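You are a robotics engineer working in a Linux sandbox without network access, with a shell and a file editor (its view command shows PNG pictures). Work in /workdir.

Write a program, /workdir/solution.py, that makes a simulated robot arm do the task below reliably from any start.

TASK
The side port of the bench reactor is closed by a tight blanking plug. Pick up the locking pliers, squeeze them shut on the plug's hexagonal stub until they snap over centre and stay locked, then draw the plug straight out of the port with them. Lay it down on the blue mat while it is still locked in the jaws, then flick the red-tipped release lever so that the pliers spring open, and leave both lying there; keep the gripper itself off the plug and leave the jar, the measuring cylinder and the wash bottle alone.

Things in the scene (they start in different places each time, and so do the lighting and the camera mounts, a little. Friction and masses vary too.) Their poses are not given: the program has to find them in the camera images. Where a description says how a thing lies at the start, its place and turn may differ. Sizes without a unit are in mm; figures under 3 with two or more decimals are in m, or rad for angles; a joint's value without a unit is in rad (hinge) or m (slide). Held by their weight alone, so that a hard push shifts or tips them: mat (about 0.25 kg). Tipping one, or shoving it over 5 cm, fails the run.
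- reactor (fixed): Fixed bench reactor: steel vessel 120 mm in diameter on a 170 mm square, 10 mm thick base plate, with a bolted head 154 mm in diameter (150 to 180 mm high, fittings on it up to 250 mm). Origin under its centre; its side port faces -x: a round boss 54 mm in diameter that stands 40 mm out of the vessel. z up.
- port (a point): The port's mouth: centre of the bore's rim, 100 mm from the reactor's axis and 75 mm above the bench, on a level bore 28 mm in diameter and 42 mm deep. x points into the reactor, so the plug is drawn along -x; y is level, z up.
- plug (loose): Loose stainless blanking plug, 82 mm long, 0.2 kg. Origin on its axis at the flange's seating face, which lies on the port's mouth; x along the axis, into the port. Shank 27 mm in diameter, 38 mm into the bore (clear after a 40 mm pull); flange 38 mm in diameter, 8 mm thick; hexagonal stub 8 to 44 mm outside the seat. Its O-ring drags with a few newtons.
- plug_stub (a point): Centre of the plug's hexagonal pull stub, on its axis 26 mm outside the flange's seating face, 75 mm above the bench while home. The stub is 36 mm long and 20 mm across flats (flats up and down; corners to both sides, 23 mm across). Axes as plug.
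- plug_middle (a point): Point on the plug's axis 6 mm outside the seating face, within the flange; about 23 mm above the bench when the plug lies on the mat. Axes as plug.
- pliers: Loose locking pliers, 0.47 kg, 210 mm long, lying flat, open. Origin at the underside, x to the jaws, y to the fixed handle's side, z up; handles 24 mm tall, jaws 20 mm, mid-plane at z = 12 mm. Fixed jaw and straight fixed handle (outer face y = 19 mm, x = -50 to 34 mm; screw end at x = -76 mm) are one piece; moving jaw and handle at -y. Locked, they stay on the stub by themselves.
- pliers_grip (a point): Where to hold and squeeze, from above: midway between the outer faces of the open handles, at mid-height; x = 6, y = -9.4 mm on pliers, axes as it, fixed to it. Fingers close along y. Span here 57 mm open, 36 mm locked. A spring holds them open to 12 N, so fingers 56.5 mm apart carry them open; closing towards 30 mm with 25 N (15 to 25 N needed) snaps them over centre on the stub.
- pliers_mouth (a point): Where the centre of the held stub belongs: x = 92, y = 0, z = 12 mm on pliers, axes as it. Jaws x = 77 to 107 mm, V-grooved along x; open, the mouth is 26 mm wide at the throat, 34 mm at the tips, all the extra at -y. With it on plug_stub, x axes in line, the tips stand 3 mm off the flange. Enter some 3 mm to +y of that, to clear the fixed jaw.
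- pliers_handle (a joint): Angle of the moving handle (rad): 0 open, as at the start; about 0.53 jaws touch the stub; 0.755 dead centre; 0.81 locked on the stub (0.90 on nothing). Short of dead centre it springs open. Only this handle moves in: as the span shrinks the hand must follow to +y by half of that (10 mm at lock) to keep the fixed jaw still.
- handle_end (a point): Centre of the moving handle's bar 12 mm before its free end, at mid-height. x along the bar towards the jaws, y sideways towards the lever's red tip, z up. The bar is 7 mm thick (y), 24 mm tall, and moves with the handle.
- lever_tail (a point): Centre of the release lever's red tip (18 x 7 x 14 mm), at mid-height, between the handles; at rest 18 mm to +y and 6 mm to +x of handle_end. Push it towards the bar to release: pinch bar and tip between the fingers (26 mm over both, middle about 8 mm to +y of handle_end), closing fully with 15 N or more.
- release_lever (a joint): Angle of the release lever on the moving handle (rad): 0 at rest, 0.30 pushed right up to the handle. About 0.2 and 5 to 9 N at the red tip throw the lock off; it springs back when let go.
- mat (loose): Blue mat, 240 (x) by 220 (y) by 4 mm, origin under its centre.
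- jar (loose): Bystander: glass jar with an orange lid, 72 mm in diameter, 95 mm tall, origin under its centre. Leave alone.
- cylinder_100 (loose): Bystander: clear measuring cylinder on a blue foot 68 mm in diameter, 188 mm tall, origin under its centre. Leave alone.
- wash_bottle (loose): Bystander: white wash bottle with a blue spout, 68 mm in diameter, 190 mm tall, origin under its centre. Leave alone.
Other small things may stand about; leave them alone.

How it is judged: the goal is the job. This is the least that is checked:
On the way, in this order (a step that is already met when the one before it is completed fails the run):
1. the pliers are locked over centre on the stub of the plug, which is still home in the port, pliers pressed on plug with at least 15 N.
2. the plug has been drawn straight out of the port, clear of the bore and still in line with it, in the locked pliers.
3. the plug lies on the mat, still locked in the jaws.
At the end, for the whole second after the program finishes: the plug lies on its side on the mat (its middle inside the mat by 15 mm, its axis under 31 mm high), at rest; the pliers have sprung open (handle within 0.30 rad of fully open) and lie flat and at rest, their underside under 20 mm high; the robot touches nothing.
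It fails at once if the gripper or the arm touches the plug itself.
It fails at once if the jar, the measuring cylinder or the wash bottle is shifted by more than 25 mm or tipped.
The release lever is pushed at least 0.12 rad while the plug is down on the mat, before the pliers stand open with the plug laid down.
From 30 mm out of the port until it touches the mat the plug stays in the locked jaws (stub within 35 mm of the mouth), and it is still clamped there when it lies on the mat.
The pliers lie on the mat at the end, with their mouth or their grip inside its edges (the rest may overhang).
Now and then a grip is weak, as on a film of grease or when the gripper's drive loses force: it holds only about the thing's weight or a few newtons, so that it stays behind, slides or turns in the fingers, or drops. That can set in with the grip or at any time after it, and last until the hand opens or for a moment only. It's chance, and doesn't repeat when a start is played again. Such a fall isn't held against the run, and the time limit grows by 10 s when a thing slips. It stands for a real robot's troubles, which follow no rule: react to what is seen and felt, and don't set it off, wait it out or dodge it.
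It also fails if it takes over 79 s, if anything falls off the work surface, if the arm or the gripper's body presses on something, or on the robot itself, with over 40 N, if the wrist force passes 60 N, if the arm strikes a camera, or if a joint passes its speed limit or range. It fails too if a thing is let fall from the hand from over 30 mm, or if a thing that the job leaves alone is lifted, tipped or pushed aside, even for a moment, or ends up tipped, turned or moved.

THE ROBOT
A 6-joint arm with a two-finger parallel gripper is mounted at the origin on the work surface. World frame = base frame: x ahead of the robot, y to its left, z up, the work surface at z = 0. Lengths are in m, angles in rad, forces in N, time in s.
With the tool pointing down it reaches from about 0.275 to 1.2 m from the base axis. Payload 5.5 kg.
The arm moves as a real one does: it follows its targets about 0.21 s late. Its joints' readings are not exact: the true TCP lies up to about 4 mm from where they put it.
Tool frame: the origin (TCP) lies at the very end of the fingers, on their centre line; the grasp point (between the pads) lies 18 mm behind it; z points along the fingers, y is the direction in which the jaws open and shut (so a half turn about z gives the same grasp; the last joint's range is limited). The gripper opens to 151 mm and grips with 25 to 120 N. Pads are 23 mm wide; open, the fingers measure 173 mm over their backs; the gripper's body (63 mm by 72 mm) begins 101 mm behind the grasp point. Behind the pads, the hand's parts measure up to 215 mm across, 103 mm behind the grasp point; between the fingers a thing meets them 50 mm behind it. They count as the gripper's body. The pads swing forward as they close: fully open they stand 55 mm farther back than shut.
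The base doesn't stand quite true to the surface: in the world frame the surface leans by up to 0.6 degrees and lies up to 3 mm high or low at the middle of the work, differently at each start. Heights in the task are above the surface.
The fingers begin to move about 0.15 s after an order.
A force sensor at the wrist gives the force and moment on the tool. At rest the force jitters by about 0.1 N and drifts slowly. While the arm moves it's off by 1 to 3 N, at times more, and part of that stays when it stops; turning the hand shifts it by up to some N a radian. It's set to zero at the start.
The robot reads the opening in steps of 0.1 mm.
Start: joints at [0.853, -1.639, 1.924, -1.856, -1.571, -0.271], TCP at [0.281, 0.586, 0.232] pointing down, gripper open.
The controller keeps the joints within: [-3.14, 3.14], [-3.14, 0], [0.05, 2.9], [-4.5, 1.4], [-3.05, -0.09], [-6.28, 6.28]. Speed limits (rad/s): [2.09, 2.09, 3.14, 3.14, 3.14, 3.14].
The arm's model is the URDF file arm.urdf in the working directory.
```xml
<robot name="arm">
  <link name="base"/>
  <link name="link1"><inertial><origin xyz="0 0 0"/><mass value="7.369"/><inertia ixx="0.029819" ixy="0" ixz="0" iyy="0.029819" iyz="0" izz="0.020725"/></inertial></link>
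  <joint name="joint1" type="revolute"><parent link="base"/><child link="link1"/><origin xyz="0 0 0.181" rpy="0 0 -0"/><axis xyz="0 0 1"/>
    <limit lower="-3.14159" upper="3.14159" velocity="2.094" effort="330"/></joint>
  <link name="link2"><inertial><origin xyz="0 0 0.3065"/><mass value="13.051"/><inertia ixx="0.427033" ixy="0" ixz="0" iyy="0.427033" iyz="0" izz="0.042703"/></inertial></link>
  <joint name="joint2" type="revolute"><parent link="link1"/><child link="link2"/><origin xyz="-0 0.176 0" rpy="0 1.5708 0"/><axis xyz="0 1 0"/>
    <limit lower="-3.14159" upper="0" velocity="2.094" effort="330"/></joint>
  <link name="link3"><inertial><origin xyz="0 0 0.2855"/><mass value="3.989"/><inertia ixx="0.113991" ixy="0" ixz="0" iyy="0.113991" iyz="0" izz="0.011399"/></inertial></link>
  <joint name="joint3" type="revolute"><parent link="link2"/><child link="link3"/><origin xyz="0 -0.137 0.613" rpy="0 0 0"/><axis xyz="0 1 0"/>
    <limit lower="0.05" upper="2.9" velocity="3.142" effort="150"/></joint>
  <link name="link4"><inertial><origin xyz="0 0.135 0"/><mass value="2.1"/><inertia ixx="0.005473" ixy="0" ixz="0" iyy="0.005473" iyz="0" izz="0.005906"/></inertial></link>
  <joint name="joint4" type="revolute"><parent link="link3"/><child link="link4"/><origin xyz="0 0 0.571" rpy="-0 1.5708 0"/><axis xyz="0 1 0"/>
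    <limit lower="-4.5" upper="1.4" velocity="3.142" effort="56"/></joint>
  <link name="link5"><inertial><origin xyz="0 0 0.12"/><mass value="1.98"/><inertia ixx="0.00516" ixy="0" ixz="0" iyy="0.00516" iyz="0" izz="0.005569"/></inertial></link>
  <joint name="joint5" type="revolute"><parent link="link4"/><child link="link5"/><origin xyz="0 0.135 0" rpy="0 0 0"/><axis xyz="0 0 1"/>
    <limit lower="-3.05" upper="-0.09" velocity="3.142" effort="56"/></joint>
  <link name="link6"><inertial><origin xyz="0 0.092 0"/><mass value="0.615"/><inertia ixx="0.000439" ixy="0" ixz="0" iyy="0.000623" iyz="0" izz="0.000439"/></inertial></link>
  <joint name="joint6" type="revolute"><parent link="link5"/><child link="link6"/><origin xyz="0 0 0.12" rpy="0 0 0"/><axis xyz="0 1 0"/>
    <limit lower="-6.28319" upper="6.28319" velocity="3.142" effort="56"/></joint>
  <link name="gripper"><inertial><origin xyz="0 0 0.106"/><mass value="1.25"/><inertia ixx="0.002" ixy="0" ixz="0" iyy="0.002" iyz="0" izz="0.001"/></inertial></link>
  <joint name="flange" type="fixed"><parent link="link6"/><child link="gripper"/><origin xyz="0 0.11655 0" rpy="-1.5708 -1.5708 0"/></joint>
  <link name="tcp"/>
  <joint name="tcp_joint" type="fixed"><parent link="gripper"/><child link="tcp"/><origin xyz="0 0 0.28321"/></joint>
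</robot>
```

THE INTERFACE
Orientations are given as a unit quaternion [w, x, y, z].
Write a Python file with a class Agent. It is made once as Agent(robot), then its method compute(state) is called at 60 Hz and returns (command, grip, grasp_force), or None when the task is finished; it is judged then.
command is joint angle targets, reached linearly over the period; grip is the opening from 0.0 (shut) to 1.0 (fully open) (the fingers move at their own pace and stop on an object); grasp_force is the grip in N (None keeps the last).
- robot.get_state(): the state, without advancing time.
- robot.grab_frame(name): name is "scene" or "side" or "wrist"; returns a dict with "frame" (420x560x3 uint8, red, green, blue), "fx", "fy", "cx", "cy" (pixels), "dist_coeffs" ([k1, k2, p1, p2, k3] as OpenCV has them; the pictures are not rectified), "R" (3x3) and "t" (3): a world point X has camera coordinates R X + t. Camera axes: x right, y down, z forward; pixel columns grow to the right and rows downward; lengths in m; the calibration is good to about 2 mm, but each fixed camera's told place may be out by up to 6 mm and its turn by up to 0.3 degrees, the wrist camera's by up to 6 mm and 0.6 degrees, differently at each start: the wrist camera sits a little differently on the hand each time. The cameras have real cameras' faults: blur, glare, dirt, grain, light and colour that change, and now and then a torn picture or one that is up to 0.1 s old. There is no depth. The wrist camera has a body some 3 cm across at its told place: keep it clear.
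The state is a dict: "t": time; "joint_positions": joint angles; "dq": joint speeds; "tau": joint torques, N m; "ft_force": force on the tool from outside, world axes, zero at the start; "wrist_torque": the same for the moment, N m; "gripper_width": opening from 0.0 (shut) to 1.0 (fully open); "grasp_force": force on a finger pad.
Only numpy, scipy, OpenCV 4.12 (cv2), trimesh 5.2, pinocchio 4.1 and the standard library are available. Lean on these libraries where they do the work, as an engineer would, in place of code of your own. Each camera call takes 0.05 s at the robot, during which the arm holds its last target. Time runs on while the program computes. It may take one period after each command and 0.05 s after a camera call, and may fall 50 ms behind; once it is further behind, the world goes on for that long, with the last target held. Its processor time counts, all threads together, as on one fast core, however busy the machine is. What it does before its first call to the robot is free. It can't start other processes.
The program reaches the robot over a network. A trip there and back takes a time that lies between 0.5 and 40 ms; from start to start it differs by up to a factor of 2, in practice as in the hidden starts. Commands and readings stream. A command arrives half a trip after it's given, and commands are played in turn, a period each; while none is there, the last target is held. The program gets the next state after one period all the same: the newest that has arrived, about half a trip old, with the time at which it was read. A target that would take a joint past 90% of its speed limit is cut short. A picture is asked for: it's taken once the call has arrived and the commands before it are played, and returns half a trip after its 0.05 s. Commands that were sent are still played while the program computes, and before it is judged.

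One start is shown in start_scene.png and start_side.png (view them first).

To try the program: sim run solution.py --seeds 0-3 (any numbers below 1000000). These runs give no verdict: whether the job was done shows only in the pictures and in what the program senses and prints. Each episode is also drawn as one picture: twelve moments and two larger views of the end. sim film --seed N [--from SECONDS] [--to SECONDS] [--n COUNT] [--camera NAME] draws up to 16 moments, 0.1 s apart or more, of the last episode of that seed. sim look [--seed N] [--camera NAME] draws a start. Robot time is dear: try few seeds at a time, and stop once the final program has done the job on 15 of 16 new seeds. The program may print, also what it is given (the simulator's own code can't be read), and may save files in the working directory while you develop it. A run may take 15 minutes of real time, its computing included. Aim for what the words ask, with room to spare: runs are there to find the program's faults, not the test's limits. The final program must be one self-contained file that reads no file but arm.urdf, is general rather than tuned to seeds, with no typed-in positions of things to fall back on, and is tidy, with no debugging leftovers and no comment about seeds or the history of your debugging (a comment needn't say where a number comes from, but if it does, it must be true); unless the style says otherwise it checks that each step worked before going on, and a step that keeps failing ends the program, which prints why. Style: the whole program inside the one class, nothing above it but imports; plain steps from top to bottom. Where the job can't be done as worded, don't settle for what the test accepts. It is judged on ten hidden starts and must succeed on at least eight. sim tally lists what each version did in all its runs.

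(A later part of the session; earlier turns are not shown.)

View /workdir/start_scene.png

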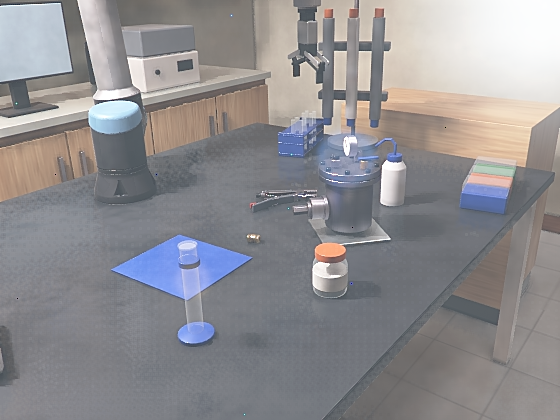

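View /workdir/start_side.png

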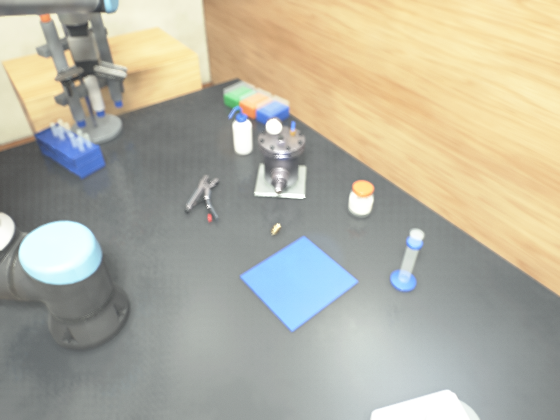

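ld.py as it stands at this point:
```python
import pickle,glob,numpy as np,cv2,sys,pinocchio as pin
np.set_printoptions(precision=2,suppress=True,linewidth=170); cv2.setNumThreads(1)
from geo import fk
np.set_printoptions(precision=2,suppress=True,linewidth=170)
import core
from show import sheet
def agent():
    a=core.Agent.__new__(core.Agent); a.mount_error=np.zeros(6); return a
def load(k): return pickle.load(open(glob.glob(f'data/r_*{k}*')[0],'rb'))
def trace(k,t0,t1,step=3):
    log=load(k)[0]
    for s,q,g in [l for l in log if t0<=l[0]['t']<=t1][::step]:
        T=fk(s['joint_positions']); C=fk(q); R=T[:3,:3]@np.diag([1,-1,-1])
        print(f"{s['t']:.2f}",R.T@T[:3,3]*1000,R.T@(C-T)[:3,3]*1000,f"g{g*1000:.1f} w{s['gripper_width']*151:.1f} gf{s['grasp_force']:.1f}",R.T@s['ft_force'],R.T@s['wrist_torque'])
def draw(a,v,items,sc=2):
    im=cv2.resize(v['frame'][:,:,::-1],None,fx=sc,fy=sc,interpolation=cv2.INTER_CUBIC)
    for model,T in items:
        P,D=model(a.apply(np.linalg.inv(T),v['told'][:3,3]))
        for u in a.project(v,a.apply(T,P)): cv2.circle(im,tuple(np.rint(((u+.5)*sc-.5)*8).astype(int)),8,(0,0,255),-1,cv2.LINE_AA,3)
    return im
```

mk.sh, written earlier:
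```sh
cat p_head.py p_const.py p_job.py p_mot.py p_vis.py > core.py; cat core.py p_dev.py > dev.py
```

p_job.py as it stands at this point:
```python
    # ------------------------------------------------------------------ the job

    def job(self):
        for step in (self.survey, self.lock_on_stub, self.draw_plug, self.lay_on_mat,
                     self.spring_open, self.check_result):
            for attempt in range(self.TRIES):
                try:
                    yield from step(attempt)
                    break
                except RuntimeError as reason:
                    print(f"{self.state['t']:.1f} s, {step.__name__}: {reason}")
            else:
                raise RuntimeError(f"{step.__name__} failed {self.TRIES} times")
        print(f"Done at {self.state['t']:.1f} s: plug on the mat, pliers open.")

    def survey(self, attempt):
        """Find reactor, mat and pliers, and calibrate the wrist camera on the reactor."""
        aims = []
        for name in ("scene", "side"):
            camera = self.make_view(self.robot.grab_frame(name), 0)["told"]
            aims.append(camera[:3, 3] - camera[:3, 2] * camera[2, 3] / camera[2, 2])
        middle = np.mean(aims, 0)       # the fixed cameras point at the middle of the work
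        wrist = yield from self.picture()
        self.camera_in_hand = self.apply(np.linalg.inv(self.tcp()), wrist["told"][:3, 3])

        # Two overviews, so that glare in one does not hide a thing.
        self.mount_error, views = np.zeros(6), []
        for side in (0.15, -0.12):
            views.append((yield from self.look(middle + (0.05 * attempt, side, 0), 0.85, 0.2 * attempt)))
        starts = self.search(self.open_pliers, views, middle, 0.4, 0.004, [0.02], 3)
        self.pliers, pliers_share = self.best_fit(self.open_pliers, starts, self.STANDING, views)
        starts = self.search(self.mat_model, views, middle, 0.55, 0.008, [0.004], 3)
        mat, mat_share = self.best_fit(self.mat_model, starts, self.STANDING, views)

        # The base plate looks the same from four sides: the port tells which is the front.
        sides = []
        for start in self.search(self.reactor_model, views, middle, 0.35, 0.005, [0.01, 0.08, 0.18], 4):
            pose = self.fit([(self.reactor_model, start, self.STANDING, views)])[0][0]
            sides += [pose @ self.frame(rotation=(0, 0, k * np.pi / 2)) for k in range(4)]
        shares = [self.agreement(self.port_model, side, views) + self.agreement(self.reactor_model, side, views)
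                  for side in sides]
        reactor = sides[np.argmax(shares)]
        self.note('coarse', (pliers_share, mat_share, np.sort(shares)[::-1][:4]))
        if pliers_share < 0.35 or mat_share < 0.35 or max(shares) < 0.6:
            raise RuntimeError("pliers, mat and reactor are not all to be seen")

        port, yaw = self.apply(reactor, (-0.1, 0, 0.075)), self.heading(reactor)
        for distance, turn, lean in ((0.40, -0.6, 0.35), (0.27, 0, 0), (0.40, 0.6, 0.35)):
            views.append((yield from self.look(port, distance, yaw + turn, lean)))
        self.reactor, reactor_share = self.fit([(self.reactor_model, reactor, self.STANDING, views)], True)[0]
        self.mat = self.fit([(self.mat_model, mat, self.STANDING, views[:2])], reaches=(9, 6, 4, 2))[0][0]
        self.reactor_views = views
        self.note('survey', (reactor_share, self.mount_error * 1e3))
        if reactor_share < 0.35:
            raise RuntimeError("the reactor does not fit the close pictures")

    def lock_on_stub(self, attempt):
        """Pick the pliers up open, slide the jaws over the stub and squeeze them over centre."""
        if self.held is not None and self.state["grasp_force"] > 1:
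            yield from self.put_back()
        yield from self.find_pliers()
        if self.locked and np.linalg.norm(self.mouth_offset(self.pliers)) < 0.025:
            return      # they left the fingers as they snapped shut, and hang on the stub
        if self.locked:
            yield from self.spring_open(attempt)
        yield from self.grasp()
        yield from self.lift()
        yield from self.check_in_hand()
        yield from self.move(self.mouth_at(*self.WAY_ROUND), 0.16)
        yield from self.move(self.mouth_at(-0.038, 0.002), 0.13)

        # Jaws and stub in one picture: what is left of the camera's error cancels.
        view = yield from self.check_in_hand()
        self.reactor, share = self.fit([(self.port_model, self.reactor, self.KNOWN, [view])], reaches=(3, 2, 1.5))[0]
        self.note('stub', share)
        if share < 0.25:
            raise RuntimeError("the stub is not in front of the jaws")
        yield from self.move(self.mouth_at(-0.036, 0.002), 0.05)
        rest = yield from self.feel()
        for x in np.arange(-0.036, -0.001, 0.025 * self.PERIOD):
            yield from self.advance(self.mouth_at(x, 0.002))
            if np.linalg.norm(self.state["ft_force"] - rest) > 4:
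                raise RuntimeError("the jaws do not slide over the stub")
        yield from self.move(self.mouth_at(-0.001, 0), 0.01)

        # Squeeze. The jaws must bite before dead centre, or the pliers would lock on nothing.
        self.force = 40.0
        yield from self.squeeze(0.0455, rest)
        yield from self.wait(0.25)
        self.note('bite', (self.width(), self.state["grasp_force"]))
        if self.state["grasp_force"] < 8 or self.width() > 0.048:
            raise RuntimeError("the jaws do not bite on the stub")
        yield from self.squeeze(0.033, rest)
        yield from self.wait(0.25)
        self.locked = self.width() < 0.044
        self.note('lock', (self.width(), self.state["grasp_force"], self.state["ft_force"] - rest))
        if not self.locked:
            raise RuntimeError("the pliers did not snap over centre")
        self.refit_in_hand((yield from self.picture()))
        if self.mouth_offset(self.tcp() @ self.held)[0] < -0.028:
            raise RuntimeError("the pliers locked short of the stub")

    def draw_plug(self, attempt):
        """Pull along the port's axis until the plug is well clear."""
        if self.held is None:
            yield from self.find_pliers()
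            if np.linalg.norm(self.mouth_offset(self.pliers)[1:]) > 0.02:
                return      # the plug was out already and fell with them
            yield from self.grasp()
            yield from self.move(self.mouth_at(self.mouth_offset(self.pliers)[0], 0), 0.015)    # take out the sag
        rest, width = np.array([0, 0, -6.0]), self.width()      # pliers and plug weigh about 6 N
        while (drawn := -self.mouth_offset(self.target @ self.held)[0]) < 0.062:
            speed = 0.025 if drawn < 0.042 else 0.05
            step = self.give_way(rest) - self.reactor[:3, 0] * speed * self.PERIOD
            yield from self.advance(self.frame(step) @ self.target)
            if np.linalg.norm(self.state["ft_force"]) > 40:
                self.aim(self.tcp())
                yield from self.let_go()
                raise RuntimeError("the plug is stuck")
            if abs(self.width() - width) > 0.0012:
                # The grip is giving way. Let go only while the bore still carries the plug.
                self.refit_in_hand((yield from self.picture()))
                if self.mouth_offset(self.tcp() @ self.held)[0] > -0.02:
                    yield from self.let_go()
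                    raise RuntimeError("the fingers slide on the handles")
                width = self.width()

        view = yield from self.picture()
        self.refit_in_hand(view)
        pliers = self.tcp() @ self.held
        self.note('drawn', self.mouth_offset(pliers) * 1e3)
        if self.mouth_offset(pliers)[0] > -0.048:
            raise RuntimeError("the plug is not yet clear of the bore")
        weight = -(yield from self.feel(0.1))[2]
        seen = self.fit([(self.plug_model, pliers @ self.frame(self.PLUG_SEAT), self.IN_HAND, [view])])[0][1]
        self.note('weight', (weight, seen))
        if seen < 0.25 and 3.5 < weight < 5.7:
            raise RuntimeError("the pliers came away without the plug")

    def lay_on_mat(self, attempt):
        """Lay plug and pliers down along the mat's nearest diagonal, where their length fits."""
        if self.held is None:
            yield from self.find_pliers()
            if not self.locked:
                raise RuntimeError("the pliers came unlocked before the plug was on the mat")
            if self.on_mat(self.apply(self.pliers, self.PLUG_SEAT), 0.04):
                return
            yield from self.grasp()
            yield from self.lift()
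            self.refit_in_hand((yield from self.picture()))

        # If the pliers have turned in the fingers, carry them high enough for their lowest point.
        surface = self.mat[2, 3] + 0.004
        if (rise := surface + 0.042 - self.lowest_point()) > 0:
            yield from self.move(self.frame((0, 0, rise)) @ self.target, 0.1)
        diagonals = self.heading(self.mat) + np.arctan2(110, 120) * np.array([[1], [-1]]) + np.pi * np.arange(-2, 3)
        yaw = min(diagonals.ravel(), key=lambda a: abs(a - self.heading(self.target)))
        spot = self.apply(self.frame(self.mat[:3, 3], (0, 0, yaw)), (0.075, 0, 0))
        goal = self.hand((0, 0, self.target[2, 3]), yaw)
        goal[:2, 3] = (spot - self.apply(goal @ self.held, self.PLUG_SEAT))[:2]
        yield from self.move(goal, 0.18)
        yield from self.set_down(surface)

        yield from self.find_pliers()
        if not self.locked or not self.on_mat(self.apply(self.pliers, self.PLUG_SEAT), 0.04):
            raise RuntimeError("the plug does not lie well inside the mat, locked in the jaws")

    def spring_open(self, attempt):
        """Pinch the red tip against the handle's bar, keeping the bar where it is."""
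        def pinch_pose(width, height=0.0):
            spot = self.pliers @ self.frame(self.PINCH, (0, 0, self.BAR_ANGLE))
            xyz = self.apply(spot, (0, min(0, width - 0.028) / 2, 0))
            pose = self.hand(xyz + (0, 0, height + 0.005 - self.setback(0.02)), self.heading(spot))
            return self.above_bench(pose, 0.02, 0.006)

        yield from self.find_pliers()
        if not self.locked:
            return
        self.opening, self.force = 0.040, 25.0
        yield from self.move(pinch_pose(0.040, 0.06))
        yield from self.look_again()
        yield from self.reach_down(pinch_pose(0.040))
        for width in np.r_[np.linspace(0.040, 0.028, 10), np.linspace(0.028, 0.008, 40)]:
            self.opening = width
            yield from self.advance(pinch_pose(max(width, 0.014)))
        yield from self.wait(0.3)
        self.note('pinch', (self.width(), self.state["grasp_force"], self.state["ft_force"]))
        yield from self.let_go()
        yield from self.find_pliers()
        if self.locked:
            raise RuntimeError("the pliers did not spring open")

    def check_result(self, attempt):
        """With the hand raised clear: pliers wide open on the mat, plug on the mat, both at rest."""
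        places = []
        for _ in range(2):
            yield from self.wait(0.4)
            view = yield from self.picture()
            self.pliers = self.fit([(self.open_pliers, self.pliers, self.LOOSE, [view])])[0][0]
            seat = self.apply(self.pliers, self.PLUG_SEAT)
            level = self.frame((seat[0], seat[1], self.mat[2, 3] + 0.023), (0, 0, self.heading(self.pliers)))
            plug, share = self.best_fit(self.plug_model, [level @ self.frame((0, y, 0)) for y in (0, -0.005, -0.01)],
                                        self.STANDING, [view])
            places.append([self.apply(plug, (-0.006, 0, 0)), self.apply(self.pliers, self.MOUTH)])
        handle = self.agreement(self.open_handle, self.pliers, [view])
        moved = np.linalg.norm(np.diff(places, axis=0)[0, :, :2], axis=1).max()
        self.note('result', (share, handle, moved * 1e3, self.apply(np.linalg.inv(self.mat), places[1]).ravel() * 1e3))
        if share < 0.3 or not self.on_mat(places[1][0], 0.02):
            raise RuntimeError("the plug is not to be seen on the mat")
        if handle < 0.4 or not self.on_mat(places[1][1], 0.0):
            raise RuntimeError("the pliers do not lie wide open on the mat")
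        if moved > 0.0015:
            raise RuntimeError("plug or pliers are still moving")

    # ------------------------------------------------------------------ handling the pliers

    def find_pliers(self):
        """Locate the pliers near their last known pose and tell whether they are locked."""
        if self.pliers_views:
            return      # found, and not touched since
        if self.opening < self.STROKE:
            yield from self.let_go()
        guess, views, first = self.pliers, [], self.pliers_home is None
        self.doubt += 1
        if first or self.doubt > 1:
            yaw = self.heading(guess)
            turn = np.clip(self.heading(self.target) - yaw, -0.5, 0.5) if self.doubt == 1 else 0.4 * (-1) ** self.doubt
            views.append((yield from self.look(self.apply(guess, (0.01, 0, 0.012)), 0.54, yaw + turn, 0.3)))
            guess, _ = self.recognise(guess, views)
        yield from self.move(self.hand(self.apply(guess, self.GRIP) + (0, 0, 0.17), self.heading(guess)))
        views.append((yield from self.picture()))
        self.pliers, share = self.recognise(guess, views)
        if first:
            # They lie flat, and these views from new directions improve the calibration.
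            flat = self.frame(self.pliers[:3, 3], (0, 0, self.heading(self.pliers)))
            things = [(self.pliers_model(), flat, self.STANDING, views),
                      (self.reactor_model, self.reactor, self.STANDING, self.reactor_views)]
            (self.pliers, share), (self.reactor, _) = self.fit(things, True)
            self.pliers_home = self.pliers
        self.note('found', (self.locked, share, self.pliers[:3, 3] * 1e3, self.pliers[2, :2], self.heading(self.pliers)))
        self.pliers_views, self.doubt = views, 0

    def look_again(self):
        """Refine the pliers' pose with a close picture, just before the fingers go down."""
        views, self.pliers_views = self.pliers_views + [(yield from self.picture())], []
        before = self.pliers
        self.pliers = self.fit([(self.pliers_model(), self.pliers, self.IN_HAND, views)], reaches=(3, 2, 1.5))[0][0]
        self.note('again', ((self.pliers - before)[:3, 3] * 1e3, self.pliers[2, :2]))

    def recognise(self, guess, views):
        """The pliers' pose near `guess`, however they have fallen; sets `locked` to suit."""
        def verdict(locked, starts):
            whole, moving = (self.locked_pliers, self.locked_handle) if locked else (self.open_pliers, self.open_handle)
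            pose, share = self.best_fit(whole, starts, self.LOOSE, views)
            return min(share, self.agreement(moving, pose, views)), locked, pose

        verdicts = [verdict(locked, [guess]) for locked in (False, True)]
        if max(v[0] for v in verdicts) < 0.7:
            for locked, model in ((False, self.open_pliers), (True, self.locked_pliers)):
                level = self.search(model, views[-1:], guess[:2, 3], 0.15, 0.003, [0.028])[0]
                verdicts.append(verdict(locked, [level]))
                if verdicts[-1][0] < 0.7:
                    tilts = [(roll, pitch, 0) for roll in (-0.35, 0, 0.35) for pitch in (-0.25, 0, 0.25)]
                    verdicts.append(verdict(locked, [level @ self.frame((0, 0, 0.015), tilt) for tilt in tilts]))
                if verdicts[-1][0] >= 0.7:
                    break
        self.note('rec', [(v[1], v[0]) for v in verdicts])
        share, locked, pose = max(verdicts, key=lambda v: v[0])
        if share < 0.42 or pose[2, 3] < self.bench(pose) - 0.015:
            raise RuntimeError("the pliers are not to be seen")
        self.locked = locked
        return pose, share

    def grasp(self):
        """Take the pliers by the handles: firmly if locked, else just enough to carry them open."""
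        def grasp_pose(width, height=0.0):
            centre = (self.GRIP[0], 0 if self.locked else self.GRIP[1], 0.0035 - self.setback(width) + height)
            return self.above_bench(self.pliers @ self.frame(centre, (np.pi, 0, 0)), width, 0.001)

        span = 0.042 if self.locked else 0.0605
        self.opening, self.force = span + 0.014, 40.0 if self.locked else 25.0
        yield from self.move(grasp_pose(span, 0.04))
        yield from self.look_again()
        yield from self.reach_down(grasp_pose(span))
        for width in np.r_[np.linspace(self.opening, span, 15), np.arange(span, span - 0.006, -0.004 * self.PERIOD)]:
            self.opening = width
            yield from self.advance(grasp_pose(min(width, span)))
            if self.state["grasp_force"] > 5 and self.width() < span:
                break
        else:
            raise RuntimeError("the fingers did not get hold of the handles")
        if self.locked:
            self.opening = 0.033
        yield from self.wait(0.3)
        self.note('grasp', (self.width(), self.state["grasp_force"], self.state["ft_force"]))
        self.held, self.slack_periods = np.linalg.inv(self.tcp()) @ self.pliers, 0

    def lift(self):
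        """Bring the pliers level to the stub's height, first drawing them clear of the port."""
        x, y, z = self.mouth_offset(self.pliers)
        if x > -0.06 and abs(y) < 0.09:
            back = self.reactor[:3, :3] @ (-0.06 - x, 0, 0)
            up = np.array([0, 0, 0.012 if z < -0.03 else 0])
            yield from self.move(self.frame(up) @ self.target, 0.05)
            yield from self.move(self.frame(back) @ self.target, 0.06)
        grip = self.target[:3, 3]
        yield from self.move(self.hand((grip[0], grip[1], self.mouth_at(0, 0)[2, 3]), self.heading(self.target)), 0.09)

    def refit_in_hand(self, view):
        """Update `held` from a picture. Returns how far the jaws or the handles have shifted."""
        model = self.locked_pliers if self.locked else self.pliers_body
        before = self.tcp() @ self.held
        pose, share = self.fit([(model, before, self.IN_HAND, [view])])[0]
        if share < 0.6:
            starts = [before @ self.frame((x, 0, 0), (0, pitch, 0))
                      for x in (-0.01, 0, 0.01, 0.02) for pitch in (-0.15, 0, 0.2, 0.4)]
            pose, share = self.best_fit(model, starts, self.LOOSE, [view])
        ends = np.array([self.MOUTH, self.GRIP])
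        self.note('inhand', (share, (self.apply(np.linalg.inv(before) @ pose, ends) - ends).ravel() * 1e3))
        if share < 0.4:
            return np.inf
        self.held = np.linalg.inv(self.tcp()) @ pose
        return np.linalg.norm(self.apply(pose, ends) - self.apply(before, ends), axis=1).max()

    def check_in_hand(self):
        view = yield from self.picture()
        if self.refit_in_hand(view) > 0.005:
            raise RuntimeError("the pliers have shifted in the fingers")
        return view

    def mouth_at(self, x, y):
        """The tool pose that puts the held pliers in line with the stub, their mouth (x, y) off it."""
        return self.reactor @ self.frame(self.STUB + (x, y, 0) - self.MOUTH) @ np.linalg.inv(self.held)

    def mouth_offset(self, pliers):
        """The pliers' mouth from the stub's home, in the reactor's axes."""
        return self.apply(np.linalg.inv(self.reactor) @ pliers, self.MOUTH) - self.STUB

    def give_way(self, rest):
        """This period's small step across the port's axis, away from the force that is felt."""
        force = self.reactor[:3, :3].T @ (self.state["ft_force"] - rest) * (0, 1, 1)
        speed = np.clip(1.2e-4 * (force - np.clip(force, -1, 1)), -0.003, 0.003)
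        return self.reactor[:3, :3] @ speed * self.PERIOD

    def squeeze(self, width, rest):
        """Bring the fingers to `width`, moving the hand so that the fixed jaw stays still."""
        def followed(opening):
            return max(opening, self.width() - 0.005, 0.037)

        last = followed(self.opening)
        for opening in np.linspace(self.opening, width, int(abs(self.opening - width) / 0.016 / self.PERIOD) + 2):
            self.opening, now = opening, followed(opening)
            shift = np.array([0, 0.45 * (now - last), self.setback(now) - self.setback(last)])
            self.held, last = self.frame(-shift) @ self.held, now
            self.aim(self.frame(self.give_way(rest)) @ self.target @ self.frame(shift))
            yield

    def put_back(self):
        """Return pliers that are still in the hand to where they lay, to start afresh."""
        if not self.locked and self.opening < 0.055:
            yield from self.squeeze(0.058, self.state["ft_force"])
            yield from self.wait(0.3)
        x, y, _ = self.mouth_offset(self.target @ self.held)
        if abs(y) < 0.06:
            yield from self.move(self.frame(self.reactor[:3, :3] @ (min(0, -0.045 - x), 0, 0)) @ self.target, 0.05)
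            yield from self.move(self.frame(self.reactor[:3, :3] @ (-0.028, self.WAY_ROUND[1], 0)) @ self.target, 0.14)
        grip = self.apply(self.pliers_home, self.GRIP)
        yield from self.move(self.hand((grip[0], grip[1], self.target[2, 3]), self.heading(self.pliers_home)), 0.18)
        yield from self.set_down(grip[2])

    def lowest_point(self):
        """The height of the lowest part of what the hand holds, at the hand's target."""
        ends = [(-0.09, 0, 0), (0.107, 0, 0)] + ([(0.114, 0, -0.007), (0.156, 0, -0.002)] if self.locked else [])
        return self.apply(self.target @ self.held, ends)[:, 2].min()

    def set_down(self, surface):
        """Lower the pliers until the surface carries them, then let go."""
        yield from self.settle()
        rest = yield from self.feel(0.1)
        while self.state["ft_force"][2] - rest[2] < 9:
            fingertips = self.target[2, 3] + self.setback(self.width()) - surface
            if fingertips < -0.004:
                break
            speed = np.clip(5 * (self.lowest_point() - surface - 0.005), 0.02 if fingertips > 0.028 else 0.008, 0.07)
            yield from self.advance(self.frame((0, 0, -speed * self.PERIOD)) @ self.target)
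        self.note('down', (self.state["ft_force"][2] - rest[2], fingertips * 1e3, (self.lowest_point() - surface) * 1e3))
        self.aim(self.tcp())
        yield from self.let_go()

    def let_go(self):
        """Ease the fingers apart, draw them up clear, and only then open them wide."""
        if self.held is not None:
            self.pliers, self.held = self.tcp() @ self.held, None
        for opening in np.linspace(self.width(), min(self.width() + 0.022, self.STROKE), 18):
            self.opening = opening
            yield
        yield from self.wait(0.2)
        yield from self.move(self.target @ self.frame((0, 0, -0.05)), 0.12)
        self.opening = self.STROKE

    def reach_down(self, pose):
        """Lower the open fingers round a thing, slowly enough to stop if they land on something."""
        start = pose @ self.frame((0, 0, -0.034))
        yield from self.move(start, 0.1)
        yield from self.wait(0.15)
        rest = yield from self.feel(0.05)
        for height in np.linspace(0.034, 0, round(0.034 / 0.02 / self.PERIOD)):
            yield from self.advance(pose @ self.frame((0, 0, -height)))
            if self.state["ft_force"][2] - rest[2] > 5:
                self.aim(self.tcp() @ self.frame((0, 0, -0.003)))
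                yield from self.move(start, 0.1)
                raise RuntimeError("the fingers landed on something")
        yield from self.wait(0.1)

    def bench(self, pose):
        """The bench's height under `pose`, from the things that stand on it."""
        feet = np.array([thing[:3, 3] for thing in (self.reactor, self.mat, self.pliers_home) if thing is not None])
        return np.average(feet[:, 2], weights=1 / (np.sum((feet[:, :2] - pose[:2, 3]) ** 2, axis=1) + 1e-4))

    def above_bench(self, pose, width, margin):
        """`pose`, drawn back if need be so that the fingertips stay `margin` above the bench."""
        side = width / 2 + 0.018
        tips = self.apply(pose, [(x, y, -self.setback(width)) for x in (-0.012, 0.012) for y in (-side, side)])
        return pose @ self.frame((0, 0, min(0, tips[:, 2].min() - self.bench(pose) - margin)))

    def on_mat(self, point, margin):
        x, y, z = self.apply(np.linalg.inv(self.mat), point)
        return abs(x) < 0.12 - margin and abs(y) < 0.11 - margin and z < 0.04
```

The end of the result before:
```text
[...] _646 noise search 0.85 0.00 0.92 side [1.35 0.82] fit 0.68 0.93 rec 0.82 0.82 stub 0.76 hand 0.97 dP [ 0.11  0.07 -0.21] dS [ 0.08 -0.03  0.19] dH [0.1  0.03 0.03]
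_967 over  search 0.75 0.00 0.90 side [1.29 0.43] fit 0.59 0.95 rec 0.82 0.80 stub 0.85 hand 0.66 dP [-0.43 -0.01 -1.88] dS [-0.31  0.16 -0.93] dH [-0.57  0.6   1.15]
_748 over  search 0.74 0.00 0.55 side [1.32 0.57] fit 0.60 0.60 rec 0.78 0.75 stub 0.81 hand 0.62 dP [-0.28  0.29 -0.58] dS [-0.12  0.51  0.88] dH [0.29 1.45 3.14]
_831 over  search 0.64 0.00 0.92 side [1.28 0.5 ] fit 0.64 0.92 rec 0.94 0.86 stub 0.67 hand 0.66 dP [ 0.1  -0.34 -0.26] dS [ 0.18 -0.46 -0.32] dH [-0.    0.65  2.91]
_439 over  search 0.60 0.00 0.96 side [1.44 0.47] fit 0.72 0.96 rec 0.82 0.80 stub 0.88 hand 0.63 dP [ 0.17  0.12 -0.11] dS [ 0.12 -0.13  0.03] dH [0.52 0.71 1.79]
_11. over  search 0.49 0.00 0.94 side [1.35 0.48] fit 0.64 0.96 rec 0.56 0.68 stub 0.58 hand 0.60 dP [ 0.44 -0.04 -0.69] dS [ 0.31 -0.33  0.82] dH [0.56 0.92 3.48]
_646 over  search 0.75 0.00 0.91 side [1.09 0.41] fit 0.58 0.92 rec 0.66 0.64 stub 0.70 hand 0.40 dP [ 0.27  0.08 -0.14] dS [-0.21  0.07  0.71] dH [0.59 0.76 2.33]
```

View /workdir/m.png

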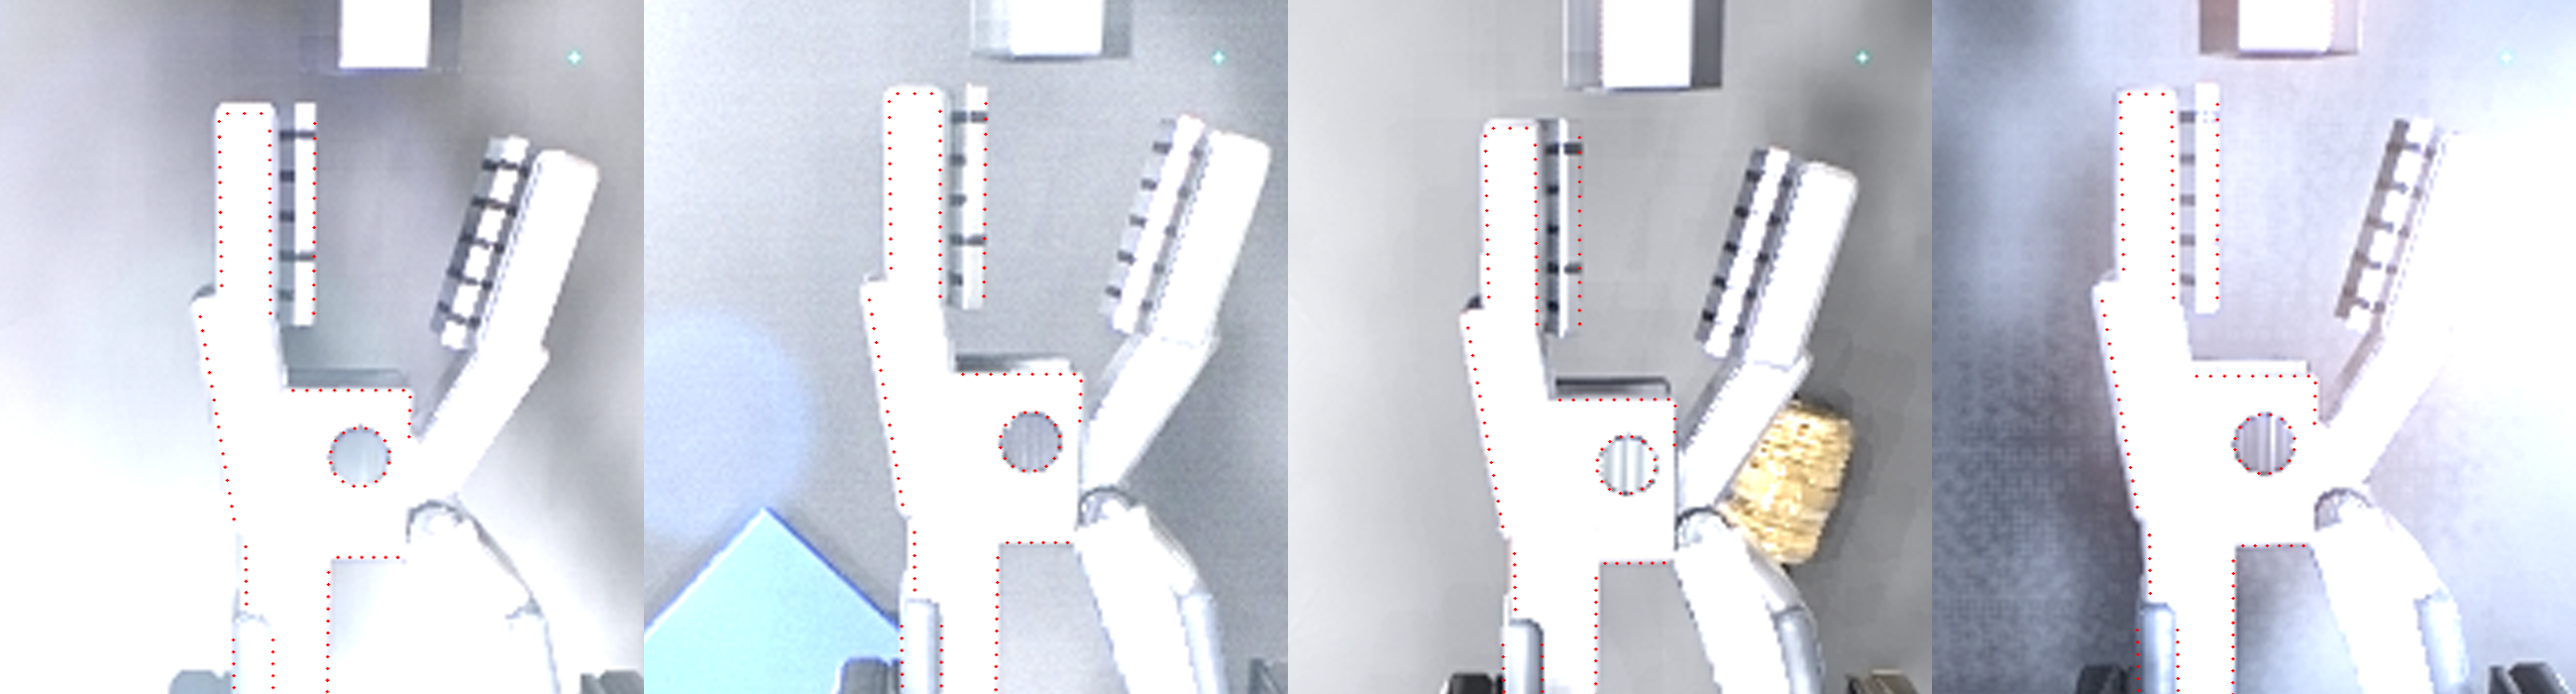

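```bash
cd /workdir; python3 - <<'E'
def rep(a,b):
    global j
    assert j.count(a)>=1,(j.count(a),a)
    j=j.replace(a,b)
j=open('p_job.py').read()
rep('''        ends = np.array([self.MOUTH, self.GRIP])
''','''        ends = np.array([self.MOUTH, self.GRIP])
        if not self.locked and 0 < self.apply(pose - before, self.MOUTH)[2] < 0.005:
            # Pliers do not climb in the fingers: glare on their bevels makes them look nearer.
            pose, share = self.fit([(model, before, self.IN_HAND * (1, 1, 0.05, 1, 0.05, 1), [view])])[0]
''')
rep(", 0.002)",", 0.0025)")
open('p_job.py','w').write(j)
E
grep -n "0.0025" p_job.py; sh mk.sh
mkf(){ (cat dev.py p_fault.py; echo "FAULT=$2") > $1.py; }
mkf f6 "('grasp',0,.3,.060,99)"; mkf f7 "('stub',0,2,.050,2.0)"
sim run dev.py --seeds 0; sim run f6.py --seeds 16; sim run f7.py --seeds 17
```

```text
70:        yield from self.move(self.mouth_at(-0.038, 0.0025), 0.13)
78:        yield from self.move(self.mouth_at(-0.036, 0.0025), 0.05)
81:            yield from self.advance(self.mouth_at(x, 0.0025))
seed 0: ran (45.93 s, 1.51 s of it while the program computed)
  peaks (forces smoothed over 0.04 s; joint_speed as a share of its limit): {'wrist_N': 12.05, 'joint_speed': 0.61}
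  printed:
      [3.8] coarse 0.681 0.963 [1.27 0.46 0.46 0.45]
      [9.3] survey 0.664 [-1.94 -3.17  0.57  3.31  8.73  2.55]
      [11.0] rec O 0.431 L 0.379 O 0.825
      [12.8] rec O 0.803 L 0.17
      [12.8] found O 0.83 [499.98 310.87   5.98] [0. 0.] 0.617
      [14.3] again [ 0.155  0.092 -0.366] [0.007 0.   ]
      [17.7] grasp 0.0587 10 [ 0.54 -2.04  2.7 ]
      [18.8] inhand 0.758 [-0.04  1.37  0.    0.02  0.84  0.  ]
      [21.9] inhand 0.629 [ 0.255 -0.466 -0.31   0.217 -0.187 -0.255]
      [21.9] stub 0.568
      [25.1] bite 0.0459 16.2
      [26.1] lock 0.0372 41.3 [ 0.07 -5.43  3.06]
      [26.2] inhand 0.592 [-0.66  0.73 -0.43 -0.28  0.72 -2.86]
      [28.9] inhand 0.652 [ 1.72  2.09  6.01  4.2  -1.06 -4.24]
      [28.9] drawn [-60.76   2.64   5.21]
      [29.2] weight 6.91 0.381
      [34.2] down 9.26 11.5 -14
      [36.3] rec O 0.124 L 0.875
      [36.3] found L 0.875 [ 505.03 -251.51   11.94] [ 0.083 -0.005] 0.571
      [37.6] again [-1.05 -0.59 -2.88] [ 0.071 -0.005]
      [41.1] pinch 0.00832 9.93 [0.58 0.14 5.64]
      [43.3] rec O 0.144 L 0.23 O 0.724
      [43.3] found O 0.724 [ 489.95 -223.26    5.51] [-0.007  0.004] 0.288
      [44.5] result 0.737 0.752 0.102 [-51.69 -42.4   22.   -31.85 -37.67  13.65]
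    Done at 44.5 s: plug on the mat, pliers open.
    data/r_217119_305.pkl
seed 0 drawn, picture: /workdir/pics/film_24_0.png
1 run
seed 16: ran (53.44 s, 1.35 s of it while the program computed)
  peaks (forces smoothed over 0.04 s; joint_speed as a share of its limit): {'wrist_N': 11.73, 'joint_speed': 0.61}
  printed:
      [3.8] coarse 0.947 0.731 [1.42 0.53 0.5  0.4 ]
      [9.2] survey 0.708 [ 2.08 -2.99 -0.77  3.64 -2.49 -1.34]
      [10.8] rec O 0.9 L 0.16
      [12.4] rec O 0.837 L 0.172
      [12.4] found O 0.872 [477.96 252.85   4.3 ] [-0. -0.] 1.36
      [14.0] again [ 0.008 -0.141 -0.064] [-0.006  0.   ]
      [17.4] grasp 0.0586 10.6 [ 0.45 -0.79  4.37]
      FAULT at 17.68
    18.0 s, lock_on_stub: the pliers have slipped out of the fingers
      [20.4] rec O 0.818 L 0.209
      [22.1] rec O 0.787 L 0.164
      [22.1] found O 0.787 [475.94 251.63   3.86] [-0.012  0.   ] 1.38
      [23.4] again [ 0.033 -0.067  0.327] [-0.012 -0.   ]
      [26.8] grasp 0.0587 10.3 [ 0.63 -0.75  4.49]
      [27.9] inhand 0.931 [-0.19  0.67  0.   -0.15  0.29  0.  ]
      [30.8] inhand 0.958 [ 0.165  0.027  0.006  0.202 -0.308  0.005]
      [30.8] stub 0.798
      [34.0] bite 0.0459 15.7
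      [35.0] lock 0.0371 41 [ 0.92 -4.52  2.81]
      [35.1] inhand 0.662 [-0.62  0.55 -1.35 -0.59  0.58 -1.56]
      [37.7] inhand 0.726 [ 0.19  0.68 -1.41  0.23  0.13 -1.29]
      [37.7] drawn [-61.97   1.15  -3.1 ]
      [37.9] weight 7.03 0.525
      [41.5] down 9.16 10.8 -2.99
      [43.6] rec O 0.138 L 0.857
      [43.6] found L 0.857 [ 513.1  -209.66   15.07] [ 0.021 -0.   ] 1.05
      [45.0] again [-0.092 -0.264  0.063] [ 0.017 -0.001]
      [48.5] pinch 0.00819 8.28 [0.9  0.7  6.08]
      [50.7] rec O 0.102 L 0.276 O 0.82
      [50.7] found O 0.82 [ 488.62 -190.95   11.33] [-0.018 -0.026] 0.779
      [52.0] result 0.764 0.847 0.0798 [-50.57 -44.88  21.81 -31.93 -39.87  14.47]
    Done at 52.0 s: plug on the mat, pliers open.
    data/r_217252_44.pkl
seed 16 drawn, picture: /workdir/pics/film_25_16.png
1 run
seed 17: ran (44.15 s, 1.03 s of it while the program computed)
  peaks (forces smoothed over 0.04 s; joint_speed as a share of its limit): {'wrist_N': 12.51, 'joint_speed': 0.63}
  printed:
      [3.8] coarse 0.753 0.819 [1.32 0.59 0.43 0.36]
      [9.3] survey 0.722 [ 1.73  2.95  2.55  1.51 -1.97 -5.79]
      [10.8] rec O 0.865 L 0.202
      [12.4] rec O 0.892 L 0.168
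      [12.4] found O 0.893 [451.07 250.81   5.25] [-0.    -0.001] 1.31
      [13.9] again [-0.008 -0.12   0.221] [-0.004 -0.001]
      [17.3] grasp 0.0586 10.7 [ 0.99 -1.    5.68]
      [18.5] inhand 0.916 [-0.06  0.88  0.   -0.01  0.42  0.  ]
      [21.2] inhand 0.917 [-0.147  0.073 -0.381 -0.148  0.101 -0.397]
      [21.2] stub 0.754
      FAULT at 23.23
      [24.4] bite 0.0459 16.1
      [25.4] lock 0.0371 41.1 [ 0.95 -4.6   3.2 ]
      [25.5] inhand 0.756 [-0.95  0.59 -2.24 -0.92  0.37 -2.28]
      [28.1] inhand 0.808 [ 0.19  0.67 -1.32  0.3  -0.07 -1.45]
      [28.1] drawn [-62.28   1.08  -3.85]
      [28.3] weight 6.34 0.565
      [32.4] down 9.98 10.2 -4.79
      [34.4] rec O 0.109 L 0.962
      [34.4] found L 0.962 [ 450.66 -242.15    8.28] [ 0.037 -0.002] 0.484
      [35.8] again [-0.     0.107 -0.08 ] [ 0.043 -0.002]
      [39.3] pinch 0.00832 8.64 [ 1.34 -0.08  6.1 ]
      [41.5] rec O 0.081 L 0.287 O 0.825
      [41.5] found O 0.825 [ 440.23 -213.35    4.79] [-0.002 -0.013] 0.216
      [42.8] result 0.66 0.83 0.0486 [50.61 44.08 21.64 32.12 40.11 13.22]
    Done at 42.8 s: plug on the mat, pliers open.
    data/r_217366_120.pkl
seed 17 drawn, picture: /workdir/pics/film_26_17.png
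1 run
```

```bash
cd /workdir; mkf(){ (cat dev.py p_fault.py; echo "FAULT=$2") > $1.py; }
mkf f7 "('stub',0,2.55,.0515,1.0)"; mkf f8 "('again',1,2.8,.025,1.0)"
sim run f7.py --seeds 18; sim run f8.py --seeds 19
```

```text
seed 18: ran (61.42 s, 1.56 s of it while the program computed)
  peaks (forces smoothed over 0.04 s; joint_speed as a share of its limit): {'wrist_N': 9.68, 'joint_speed': 0.62}
  printed:
      [3.8] coarse 0.762 0.807 [1.06 0.4  0.39 0.29]
      [9.4] survey 0.574 [-0.25 -3.51  0.08  1.75  1.16 -4.06]
      [10.8] rec O 0.902 L 0.139
      [12.3] rec O 0.805 L 0.126
      [12.3] found O 0.82 [512.26 221.91   4.45] [-0.    -0.001] 1.28
      [13.8] again [-0.024 -0.193  0.339] [-0.008 -0.001]
      [17.2] grasp 0.0587 10 [ 0.73 -1.31  4.33]
      [18.3] inhand 0.895 [-0.25  0.72  0.   -0.25  0.69  0.  ]
      [20.9] inhand 0.901 [ 0.147 -0.124  0.002  0.166 -0.29   0.001]
      [20.9] stub 0.58
      FAULT at 23.5
      [24.1] bite 0.0515 3.51
    24.1 s, lock_on_stub: the jaws do not bite on the stub
    25.3 s, lock_on_stub: the pliers have slipped out of the fingers
      [27.9] rec O 0.423 L 0.291 O 0.521 O 0.801
      [29.7] rec O 0.856 L 0.156
      [29.7] found O 0.856 [552.07  39.73  31.25] [ 0.389 -0.173] 0.74
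      [31.1] again [-0.16 -0.16 -0.74] [ 0.39  -0.174]
      [34.5] grasp 0.0585 10.1 [-0.75 -1.85  1.77]
      [36.8] inhand 0.889 [-0.22  0.37  0.   -0.24  0.56  0.  ]
      [39.1] inhand 0.871 [-0.046 -0.036  0.003 -0.044 -0.055  0.001]
      [39.1] stub 0.542
      [42.2] bite 0.0459 15.2
      [43.3] lock 0.037 40.7 [ 0.67 -4.16  3.06]
      [43.4] inhand 0.662 [0.84 0.43 2.25 0.97 0.68 1.2 ]
      [46.1] inhand 0.692 [ 0.38  0.82 -0.05  0.5   0.1  -0.29]
      [46.1] drawn [-62.1    1.13   1.83]
      [46.2] weight 6.76 0.534
      [49.5] down 9.62 11.9 3.74
      [51.6] rec O 0.172 L 0.886
      [51.6] found L 0.886 [ 546.6  -269.91   12.23] [ 0.047 -0.005] 0.464
      [53.0] again [-0.13  -0.097 -0.013] [ 0.047 -0.005]
      [56.5] pinch 0.00832 8.88 [ 0.55 -0.28  5.04]
      [58.6] rec O 0.0534 L 0.247 O 0.832
      [58.6] found O 0.832 [ 535.71 -240.14    7.26] [-0.012  0.001] 0.191
      [60.0] result 0.544 0.819 0.0307 [50.46 43.9  22.56 30.92 39.54 15.03]
    Done at 60.0 s: plug on the mat, pliers open.
    data/r_217530_691.pkl
seed 18 drawn, picture: /workdir/pics/film_27_18.png
1 run
seed 19: ran (50.62 s, 0.88 s of it while the program computed)
  peaks (forces smoothed over 0.04 s; joint_speed as a share of its limit): {'wrist_N': 11.54, 'joint_speed': 0.61}
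  printed:
      [3.7] coarse 0.824 0.788 [1.35 0.52 0.44 0.44]
      [9.1] survey 0.64 [ 3.28 -1.58 -1.79 -5.13  1.8  -4.88]
      [10.6] rec O 0.919 L 0.175
      [12.2] rec O 0.866 L 0.19
      [12.2] found O 0.919 [494.6  307.29   2.94] [ 0. -0.] 1.1
      [13.6] again [0.079 0.016 0.181] [ 0.003 -0.   ]
      [16.9] grasp 0.0589 10.8 [ 0.61 -0.74  4.18]
      [18.1] inhand 0.879 [ 0.21  1.04 -0.14  0.29  0.51 -0.25]
      [21.2] inhand 0.921 [ 0.052  0.002 -0.261  0.067 -0.11  -0.283]
      [21.2] stub 0.698
      [24.4] bite 0.0459 15.5
      [25.5] lock 0.037 41 [ 0.31 -4.2   3.68]
      [25.6] inhand 0.681 [-1.03  0.47 -1.71 -1.02  0.41 -1.71]
      [28.2] inhand 0.722 [ 0.27  0.81 -1.18  0.35  0.05 -1.13]
      [28.2] drawn [-61.95   1.12  -3.21]
      [28.4] weight 6.73 0.54
      [31.8] down 10.4 13.7 -0.591
      [33.8] rec O 0.171 L 0.775
      [33.8] found L 0.775 [ 473.43 -217.24    6.3 ] [ 0.027 -0.009] 0.825
      [35.2] again [0.15 0.12 0.72] [ 0.034 -0.009]
      FAULT at 38.02
      [38.7] pinch 0.025 1.03 [-1.78  0.49 -0.28]
      [40.9] rec O 0.147 L 0.799
      [40.9] found L 0.799 [ 475.98 -218.56    7.1 ] [ 0.038 -0.011] 0.85
    40.9 s, spring_open: the pliers did not spring open
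      [42.2] again [-0.036 -0.116  0.222] [ 0.039 -0.011]
      [45.7] pinch 0.00832 9.15 [1.36 0.7  5.72]
      [47.9] rec O 0.104 L 0.323 O 0.739
      [47.9] found O 0.739 [ 454.8  -194.61    3.48] [-0.002 -0.002] 0.576
      [49.2] result 0.606 0.792 0.0845 [-51.29 -44.58  22.57 -32.47 -39.42  15.86]
    Done at 49.2 s: plug on the mat, pliers open.
    data/r_217648_945.pkl
seed 19 drawn, picture: /workdir/pics/film_28_19.png
1 run
```

```bash
cd /workdir; python3 -c "
from ld import *
trace('_691',22.9,25.5,4)"; sim film --seed 18 --from 24 --to 27 --n 6 --camera scene
```

```text
22.90 [ 457.74 -299.31   62.61] [ 3.04 -2.01  0.38] g58.4 w58.6 gf7.6 [ 0.47  0.21 -4.42] [ 0.05 -0.08  0.  ]
22.97 [ 458.8  -299.46   62.62] [ 2.08 -2.62  0.38] g58.4 w58.6 gf7.6 [ 0.32  0.15 -4.34] [ 0.08 -0.06  0.01]
23.03 [ 459.53 -299.95   62.62] [ 1.37 -2.07  0.43] g58.2 w58.6 gf7.6 [ 0.33 -0.18 -4.51] [ 0.06 -0.04  0.01]
23.10 [ 459.97 -300.59   62.62] [ 0.92 -0.96  0.65] g57.1 w58.6 gf7.6 [ 0.82 -0.36 -5.37] [-0.   -0.05  0.  ]
23.17 [ 460.26 -301.02   62.64] [ 0.65 -0.02  0.83] g56.1 w58.6 gf7.7 [-0.1   0.23 -4.96] [ 0.14 -0.    0.04]
23.23 [ 460.42 -301.07   62.73] [0.46 0.48 0.98] g55.0 w58.4 gf10.3 [-0.54  0.69 -4.88] [0.33 0.12 0.1 ]
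23.30 [ 460.48 -300.95   62.89] [0.41 0.84 1.04] g53.9 w57.4 gf14.6 [-0.62  0.6  -4.83] [0.4  0.16 0.11]
23.37 [ 460.52 -300.66   63.04] [0.37 1.02 1.09] g52.9 w56.4 gf15.2 [-0.85  0.86 -4.53] [0.41 0.17 0.1 ]
23.43 [ 460.53 -300.3    63.21] [0.35 1.13 1.11] g51.8 w55.3 gf13.4 [-0.96  0.98 -4.47] [0.46 0.2  0.1 ]
23.50 [ 460.53 -299.86   63.4 ] [0.35 1.18 1.12] g50.8 w54.1 gf11.1 [-0.85  1.59 -4.3 ] [0.49 0.18 0.11]
23.57 [ 460.55 -299.41   63.57] [0.34 1.22 1.11] g49.7 w53.0 gf9.1 [-0.65  1.09 -4.24] [0.42 0.26 0.07]
23.63 [ 460.58 -299.07   63.73] [0.31 1.34 1.04] g48.7 w52.0 gf8.5 [-0.91  0.15 -3.78] [0.03 0.25 0.  ]
23.70 [ 460.61 -298.67   63.9 ] [0.3  1.43 0.99] g47.6 w51.5 gf4.9 [-0.58 -0.93 -4.25] [-0.33  0.08 -0.05]
23.77 [ 460.67 -298.27   64.05] [0.26 1.51 0.93] g46.6 w51.5 gf3.5 [-0.2  -1.73 -4.2 ] [-0.35 -0.04 -0.06]
23.83 [ 460.7  -297.78   64.21] [0.23 1.03 0.77] g45.5 w51.5 gf3.1 [-0.38 -1.36 -4.33] [-0.37  0.03 -0.08]
23.90 [ 460.69 -297.36   64.37] [0.25 0.63 0.58] g45.5 w51.5 gf3.4 [-0.6  -1.48 -4.89] [-0.54  0.14 -0.1 ]
23.97 [ 460.69 -297.04   64.49] [0.26 0.32 0.46] g45.5 w51.5 gf3.5 [-0.52 -2.01 -4.86] [-0.6   0.18 -0.11]
24.03 [ 460.68 -296.87   64.57] [0.26 0.14 0.36] g45.5 w51.5 gf3.5 [-0.55 -2.07 -4.24] [-0.62  0.21 -0.13]
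24.10 [ 460.66 -296.72   64.61] [0.28 0.   0.34] g45.5 w51.5 gf3.5 [-0.83 -2.01 -4.23] [-0.65  0.22 -0.13]
24.17 [ 460.67 -296.69   64.64] [ 0.27 -0.06  0.3 ] g46.6 w51.5 gf3.5 [-0.54 -2.18 -4.38] [-0.66  0.24 -0.13]
24.23 [ 460.68 -296.67   64.65] [ 0.27 -0.56  0.11] g47.6 w51.5 gf3.5 [-0.66 -2.26 -4.47] [-0.7   0.25 -0.13]
24.30 [ 460.67 -296.67   64.65] [ 0.28 -1.02 -0.05] g48.7 w51.5 gf3.5 [-0.78 -1.96 -4.4 ] [-0.67  0.25 -0.13]
24.37 [ 460.65 -296.8    64.61] [ 0.31 -1.35 -0.16] g49.8 w51.5 gf3.6 [-0.62 -1.71 -4.5 ] [-0.52  0.23 -0.09]
24.43 [ 460.66 -297.01   64.52] [ 0.28 -1.65 -0.23] g50.8 w51.5 gf3.6 [-0.33 -0.95 -4.27] [-0.24  0.1  -0.04]
24.50 [ 460.66 -297.3    64.38] [ 0.25 -1.86 -0.25] g51.9 w51.5 gf3.4 [-0.21 -0.76 -3.93] [-0.1  -0.03 -0.03]
24.57 [ 460.67 -297.68   64.24] [ 0.24 -1.96 -0.29] g52.9 w51.5 gf3.6 [-0.06  0.25 -4.25] [ 0.15 -0.03  0.03]
24.63 [ 460.63 -298.04   64.1 ] [ 0.26 -2.07 -0.26] g54.0 w51.5 gf4.0 [-0.66  1.21 -3.63] [0.6  0.12 0.15]
24.70 [ 460.58 -298.45   63.97] [ 0.29 -2.14 -0.25] g55.1 w51.9 gf2.2 [-0.19 -0.11 -3.78] [ 0.13 -0.08  0.03]
24.77 [ 460.7  -298.99   63.72] [ 0.22 -2.04 -0.34] g56.1 w53.0 gf1.2 [ 0.05 -0.2  -2.29] [ 0.09 -0.07  0.04]
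24.83 [ 460.76 -299.58   63.52] [ 0.15 -1.96 -0.44] g57.2 w54.0 gf1.3 [ 0.29 -0.5  -2.41] [-0.04 -0.09  0.04]
24.90 [ 460.88 -300.22   63.31] [ 0.06 -1.67 -0.54] g58.0 w55.1 gf0.0 [ 0.61 -0.31 -0.02] [ 0.01 -0.   -0.  ]
24.97 [ 460.93 -300.75   63.11] [ 0.01 -1.16 -0.42] g58.0 w56.1 gf0.0 [ 0.47 -0.65  0.29] [0.01 0.01 0.01]
25.03 [ 460.94 -301.19   62.94] [ 0.   -0.72 -0.26] g58.0 w57.2 gf0.0 [ 0.47 -0.49  0.05] [ 0.01  0.   -0.  ]
25.10 [ 460.95 -301.49   62.82] [-0.   -0.41 -0.16] g58.0 w58.0 gf0.0 [ 0.39 -0.58  0.1 ] [0. 0. 0.]
25.17 [ 460.93 -301.68   62.76] [ 0.01 -0.23 -0.08] g58.0 w58.0 gf0.0 [ 0.61 -0.51  0.15] [ 0.01  0.01 -0.  ]
25.23 [ 460.94 -301.77   62.72] [-0.07 -0.13 -0.05] g58.0 w58.0 gf0.0 [ 0.36 -0.22  0.23] [ 0.01  0.   -0.  ]
25.30 [ 460.94 -301.84   62.69] [-0.87 -0.07 -0.03] g58.0 w58.0 gf0.0 [ 0.51 -0.12  0.17] [ 0.01 -0.   -0.01]
25.37 [ 460.89 -301.86   62.69] [-0.82 -0.05  0.  ] g61.9 w58.0 gf0.0 [0.44 0.03 0.1 ] [ 0.01 -0.01 -0.01]
25.43 [ 460.7  -301.92   62.67] [-0.63 -0.   -0.02] g67.0 w58.0 gf0.0 [ 0.32  0.13 -0.05] [ 0.01 -0.   -0.01]
25.50 [ 460.47 -301.9    62.67] [-0.4  -0.01 -0.02] g72.2 w58.0 gf0.0 [ 0.34 -0.1   0.09] [ 0.    0.01 -0.  ]
picture: /workdir/pics/part_4_18.png
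```

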